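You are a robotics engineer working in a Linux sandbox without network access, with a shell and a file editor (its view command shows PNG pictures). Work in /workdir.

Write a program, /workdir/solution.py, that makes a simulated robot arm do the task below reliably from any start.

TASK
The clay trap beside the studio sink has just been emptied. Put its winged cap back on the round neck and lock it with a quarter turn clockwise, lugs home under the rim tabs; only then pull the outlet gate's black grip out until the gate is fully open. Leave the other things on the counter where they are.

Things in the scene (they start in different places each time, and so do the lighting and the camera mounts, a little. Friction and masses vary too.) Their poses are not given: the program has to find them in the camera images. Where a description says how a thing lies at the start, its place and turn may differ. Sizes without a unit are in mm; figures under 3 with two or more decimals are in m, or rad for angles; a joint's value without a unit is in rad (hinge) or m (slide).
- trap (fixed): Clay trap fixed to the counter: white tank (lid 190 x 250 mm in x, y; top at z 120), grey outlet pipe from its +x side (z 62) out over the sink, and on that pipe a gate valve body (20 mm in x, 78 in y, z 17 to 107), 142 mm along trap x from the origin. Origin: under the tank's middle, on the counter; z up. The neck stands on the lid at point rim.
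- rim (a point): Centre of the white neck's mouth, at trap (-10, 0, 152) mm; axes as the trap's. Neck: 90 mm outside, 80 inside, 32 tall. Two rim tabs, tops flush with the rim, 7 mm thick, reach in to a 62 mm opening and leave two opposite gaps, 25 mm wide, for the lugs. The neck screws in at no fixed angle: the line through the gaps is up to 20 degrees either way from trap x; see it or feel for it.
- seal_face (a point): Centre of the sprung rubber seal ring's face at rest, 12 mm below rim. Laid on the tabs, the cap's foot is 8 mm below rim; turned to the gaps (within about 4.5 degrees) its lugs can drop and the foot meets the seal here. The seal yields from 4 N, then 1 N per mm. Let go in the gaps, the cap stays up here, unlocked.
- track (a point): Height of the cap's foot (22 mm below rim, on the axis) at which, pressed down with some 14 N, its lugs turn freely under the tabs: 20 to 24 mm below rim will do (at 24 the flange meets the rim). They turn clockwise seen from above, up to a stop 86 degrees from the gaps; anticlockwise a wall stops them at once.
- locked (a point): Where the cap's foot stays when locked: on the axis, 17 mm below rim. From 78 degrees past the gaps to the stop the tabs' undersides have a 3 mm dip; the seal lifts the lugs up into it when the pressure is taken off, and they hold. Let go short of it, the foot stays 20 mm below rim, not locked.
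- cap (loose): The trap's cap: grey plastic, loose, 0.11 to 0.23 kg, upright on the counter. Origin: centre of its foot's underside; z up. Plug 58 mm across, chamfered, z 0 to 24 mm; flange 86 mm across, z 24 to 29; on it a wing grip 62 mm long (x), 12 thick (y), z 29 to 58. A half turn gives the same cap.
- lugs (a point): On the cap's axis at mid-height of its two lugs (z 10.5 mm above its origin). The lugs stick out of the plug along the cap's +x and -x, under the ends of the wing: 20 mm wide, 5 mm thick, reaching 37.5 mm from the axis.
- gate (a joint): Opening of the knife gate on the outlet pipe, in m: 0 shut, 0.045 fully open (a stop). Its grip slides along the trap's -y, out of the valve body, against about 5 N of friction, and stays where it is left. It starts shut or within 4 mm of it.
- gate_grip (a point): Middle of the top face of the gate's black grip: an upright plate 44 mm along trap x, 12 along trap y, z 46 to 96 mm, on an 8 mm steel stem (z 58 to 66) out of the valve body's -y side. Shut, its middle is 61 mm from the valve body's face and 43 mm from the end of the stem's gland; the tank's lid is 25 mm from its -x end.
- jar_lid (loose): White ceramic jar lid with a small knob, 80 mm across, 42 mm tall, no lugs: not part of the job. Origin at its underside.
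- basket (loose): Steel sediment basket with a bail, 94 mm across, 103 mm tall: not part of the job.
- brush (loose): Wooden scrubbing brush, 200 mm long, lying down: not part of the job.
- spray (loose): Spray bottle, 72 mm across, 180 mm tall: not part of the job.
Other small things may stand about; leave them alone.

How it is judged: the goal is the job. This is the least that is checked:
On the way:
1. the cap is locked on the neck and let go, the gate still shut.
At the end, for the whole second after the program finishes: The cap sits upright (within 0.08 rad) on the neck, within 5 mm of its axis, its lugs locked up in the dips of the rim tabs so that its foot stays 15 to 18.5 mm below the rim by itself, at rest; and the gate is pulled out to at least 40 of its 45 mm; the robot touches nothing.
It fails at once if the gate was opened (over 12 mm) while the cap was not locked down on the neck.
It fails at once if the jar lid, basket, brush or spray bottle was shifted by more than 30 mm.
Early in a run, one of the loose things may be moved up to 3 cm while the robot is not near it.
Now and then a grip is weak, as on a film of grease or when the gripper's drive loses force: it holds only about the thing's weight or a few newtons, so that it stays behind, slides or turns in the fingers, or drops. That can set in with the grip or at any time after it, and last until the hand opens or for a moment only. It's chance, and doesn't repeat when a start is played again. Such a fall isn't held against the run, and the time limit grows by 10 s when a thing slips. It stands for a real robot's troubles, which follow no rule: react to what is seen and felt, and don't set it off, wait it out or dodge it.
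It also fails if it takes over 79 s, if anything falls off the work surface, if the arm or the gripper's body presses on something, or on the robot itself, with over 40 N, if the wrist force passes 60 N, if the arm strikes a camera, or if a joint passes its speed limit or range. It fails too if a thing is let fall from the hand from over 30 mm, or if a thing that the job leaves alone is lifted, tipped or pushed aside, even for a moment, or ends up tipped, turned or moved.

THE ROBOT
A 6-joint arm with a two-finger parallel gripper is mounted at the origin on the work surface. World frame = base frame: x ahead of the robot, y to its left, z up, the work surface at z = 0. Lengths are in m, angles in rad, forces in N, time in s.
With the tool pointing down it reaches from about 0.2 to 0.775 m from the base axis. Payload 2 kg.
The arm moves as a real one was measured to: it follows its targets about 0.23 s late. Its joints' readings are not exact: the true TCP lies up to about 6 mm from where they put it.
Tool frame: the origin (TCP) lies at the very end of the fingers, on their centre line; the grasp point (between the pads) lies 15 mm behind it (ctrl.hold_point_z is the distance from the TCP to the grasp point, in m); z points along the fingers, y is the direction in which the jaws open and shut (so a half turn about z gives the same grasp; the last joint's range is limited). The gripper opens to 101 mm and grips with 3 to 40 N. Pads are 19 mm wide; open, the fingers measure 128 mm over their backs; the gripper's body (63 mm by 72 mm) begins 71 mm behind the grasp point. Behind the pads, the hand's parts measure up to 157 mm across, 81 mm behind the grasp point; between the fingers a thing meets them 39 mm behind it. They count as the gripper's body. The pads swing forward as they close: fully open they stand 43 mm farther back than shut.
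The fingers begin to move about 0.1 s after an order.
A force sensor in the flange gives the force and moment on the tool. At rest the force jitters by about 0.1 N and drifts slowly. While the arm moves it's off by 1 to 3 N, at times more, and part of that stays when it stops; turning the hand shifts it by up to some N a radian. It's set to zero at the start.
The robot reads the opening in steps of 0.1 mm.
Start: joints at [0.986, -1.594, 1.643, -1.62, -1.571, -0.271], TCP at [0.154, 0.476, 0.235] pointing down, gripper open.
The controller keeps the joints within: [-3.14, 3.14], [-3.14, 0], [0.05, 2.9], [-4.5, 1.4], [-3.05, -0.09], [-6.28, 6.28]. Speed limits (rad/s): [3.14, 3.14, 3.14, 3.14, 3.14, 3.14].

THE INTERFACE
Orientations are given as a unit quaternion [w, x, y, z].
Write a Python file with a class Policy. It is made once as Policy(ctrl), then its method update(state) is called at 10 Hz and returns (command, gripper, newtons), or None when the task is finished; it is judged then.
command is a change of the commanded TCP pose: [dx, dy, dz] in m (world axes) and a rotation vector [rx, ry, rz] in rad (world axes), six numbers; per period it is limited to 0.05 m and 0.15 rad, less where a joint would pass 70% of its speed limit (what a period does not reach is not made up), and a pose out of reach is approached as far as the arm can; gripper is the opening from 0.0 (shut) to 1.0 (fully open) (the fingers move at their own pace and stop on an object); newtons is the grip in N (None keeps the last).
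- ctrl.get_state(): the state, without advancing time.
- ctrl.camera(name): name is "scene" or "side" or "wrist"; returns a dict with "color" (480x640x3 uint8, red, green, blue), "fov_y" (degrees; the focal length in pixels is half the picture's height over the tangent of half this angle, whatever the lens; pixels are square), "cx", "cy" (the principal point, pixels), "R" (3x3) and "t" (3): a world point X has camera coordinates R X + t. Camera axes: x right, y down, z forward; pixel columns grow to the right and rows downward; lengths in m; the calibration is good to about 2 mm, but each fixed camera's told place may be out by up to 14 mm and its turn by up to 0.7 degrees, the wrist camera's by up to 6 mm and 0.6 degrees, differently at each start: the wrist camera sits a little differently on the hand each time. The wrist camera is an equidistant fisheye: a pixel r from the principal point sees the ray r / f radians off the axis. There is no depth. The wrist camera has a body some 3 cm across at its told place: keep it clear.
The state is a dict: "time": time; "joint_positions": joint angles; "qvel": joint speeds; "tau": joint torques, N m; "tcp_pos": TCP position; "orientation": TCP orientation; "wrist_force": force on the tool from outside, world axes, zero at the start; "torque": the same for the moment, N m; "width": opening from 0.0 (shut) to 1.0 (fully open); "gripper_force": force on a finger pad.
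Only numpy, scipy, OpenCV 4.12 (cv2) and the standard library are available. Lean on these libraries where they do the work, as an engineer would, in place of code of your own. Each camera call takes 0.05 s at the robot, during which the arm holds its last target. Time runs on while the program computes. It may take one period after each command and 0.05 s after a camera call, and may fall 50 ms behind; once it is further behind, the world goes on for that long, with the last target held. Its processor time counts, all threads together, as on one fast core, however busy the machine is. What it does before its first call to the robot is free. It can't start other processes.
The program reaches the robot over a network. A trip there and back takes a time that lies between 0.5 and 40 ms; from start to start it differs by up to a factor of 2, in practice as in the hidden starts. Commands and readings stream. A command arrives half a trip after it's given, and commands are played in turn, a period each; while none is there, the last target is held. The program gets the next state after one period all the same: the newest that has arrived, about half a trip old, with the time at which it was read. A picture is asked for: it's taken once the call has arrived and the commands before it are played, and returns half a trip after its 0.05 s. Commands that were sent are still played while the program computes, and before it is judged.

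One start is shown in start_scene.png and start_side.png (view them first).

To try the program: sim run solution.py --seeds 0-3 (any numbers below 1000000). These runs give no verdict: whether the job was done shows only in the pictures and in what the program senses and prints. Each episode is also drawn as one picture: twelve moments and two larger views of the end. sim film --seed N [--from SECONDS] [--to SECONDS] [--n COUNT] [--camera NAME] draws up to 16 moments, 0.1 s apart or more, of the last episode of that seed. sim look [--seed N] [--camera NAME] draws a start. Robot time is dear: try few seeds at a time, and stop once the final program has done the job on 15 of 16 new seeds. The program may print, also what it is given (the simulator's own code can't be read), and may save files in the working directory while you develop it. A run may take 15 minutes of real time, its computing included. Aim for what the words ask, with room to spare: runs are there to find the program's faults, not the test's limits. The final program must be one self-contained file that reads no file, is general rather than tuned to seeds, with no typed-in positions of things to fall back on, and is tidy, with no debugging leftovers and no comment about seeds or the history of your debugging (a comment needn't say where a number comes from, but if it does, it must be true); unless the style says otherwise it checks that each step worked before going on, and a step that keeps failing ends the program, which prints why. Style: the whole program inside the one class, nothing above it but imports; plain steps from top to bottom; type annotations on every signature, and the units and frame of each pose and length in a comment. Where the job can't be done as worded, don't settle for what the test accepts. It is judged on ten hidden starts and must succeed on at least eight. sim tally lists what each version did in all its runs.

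```bash
cd /workdir; ls -la; sim --help; nproc; python3 -c "import cv2,scipy,numpy;print(cv2.__version__,scipy.__version__,numpy.__version__)"; python3 -c "import matplotlib"
```

View /workdir/start_scene.png

View /workdir/start_side.png

```text
total 836
drwxr-xr-x  3 agent agent   4096 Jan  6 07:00 .
drwxr-xr-x 23 root  root    4096 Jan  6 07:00 ..
drwxr-xr-x  2 agent agent   4096 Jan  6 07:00 pics
-rw-r--r--  1 agent agent 420858 Jan  1  1970 start_scene.png
-rw-r--r--  1 agent agent 420275 Jan  1  1970 start_side.png
usage: sim [-h] {run,look,film,tally} ...

positional arguments:
  {run,look,film,tally}

options:
  -h, --help            show this help message and exit
4
4.12.0 1.16.1 2.3.5
Traceback (most recent call last):
  File "<string>", line 1, in <module>
    import matplotlib
ModuleNotFoundError: No module named 'matplotlib'
```

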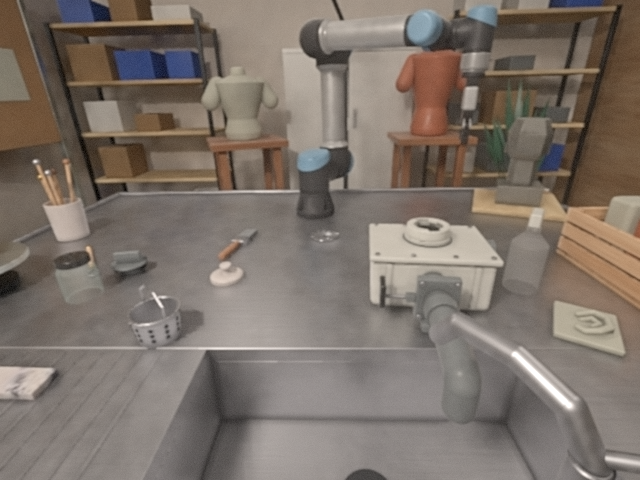

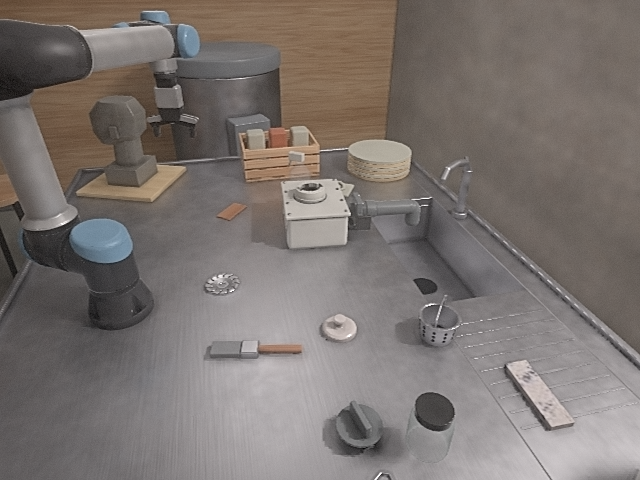

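```bash
cd /workdir; for c in run look film tally; do sim $c -h; done; for s in 1 2 3 4 5 6; do sim look --seed $s; done; ls pics
```

```text
usage: sim run [-h] [--seeds SEEDS] [--film] program

positional arguments:
  program

options:
  -h, --help     show this help message and exit
  --seeds SEEDS
  --film
usage: sim look [-h] [--seed SEED] [--camera CAMERA]

options:
  -h, --help       show this help message and exit
  --seed SEED
  --camera CAMERA
usage: sim film [-h] [--seed SEED] [--from START] [--to STOP] [--n N]
                [--camera CAMERA]

options:
  -h, --help       show this help message and exit
  --seed SEED
  --from START
  --to STOP
  --n N
  --camera CAMERA
usage: sim tally [-h] [program]

positional arguments:
  program

options:
  -h, --help  show this help message and exit
picture: /workdir/pics/look_1.png
picture: /workdir/pics/look_2.png
picture: /workdir/pics/look_3.png
picture: /workdir/pics/look_4.png
picture: /workdir/pics/look_5.png
picture: /workdir/pics/look_6.png
look_1.png
look_2.png
look_3.png
look_4.png
look_5.png
look_6.png
```

```bash
cd /workdir; python3 -c "
import cv2,numpy as np
I=[cv2.imread(f'pics/look_{s}.png') for s in range(1,7)];print(I[0].shape)
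cv2.imwrite('m.png',np.vstack([np.hstack(I[i:i+2]) for i in (0,2,4)]))"
```

View /workdir/m.png

```text
(480, 640, 3)
```

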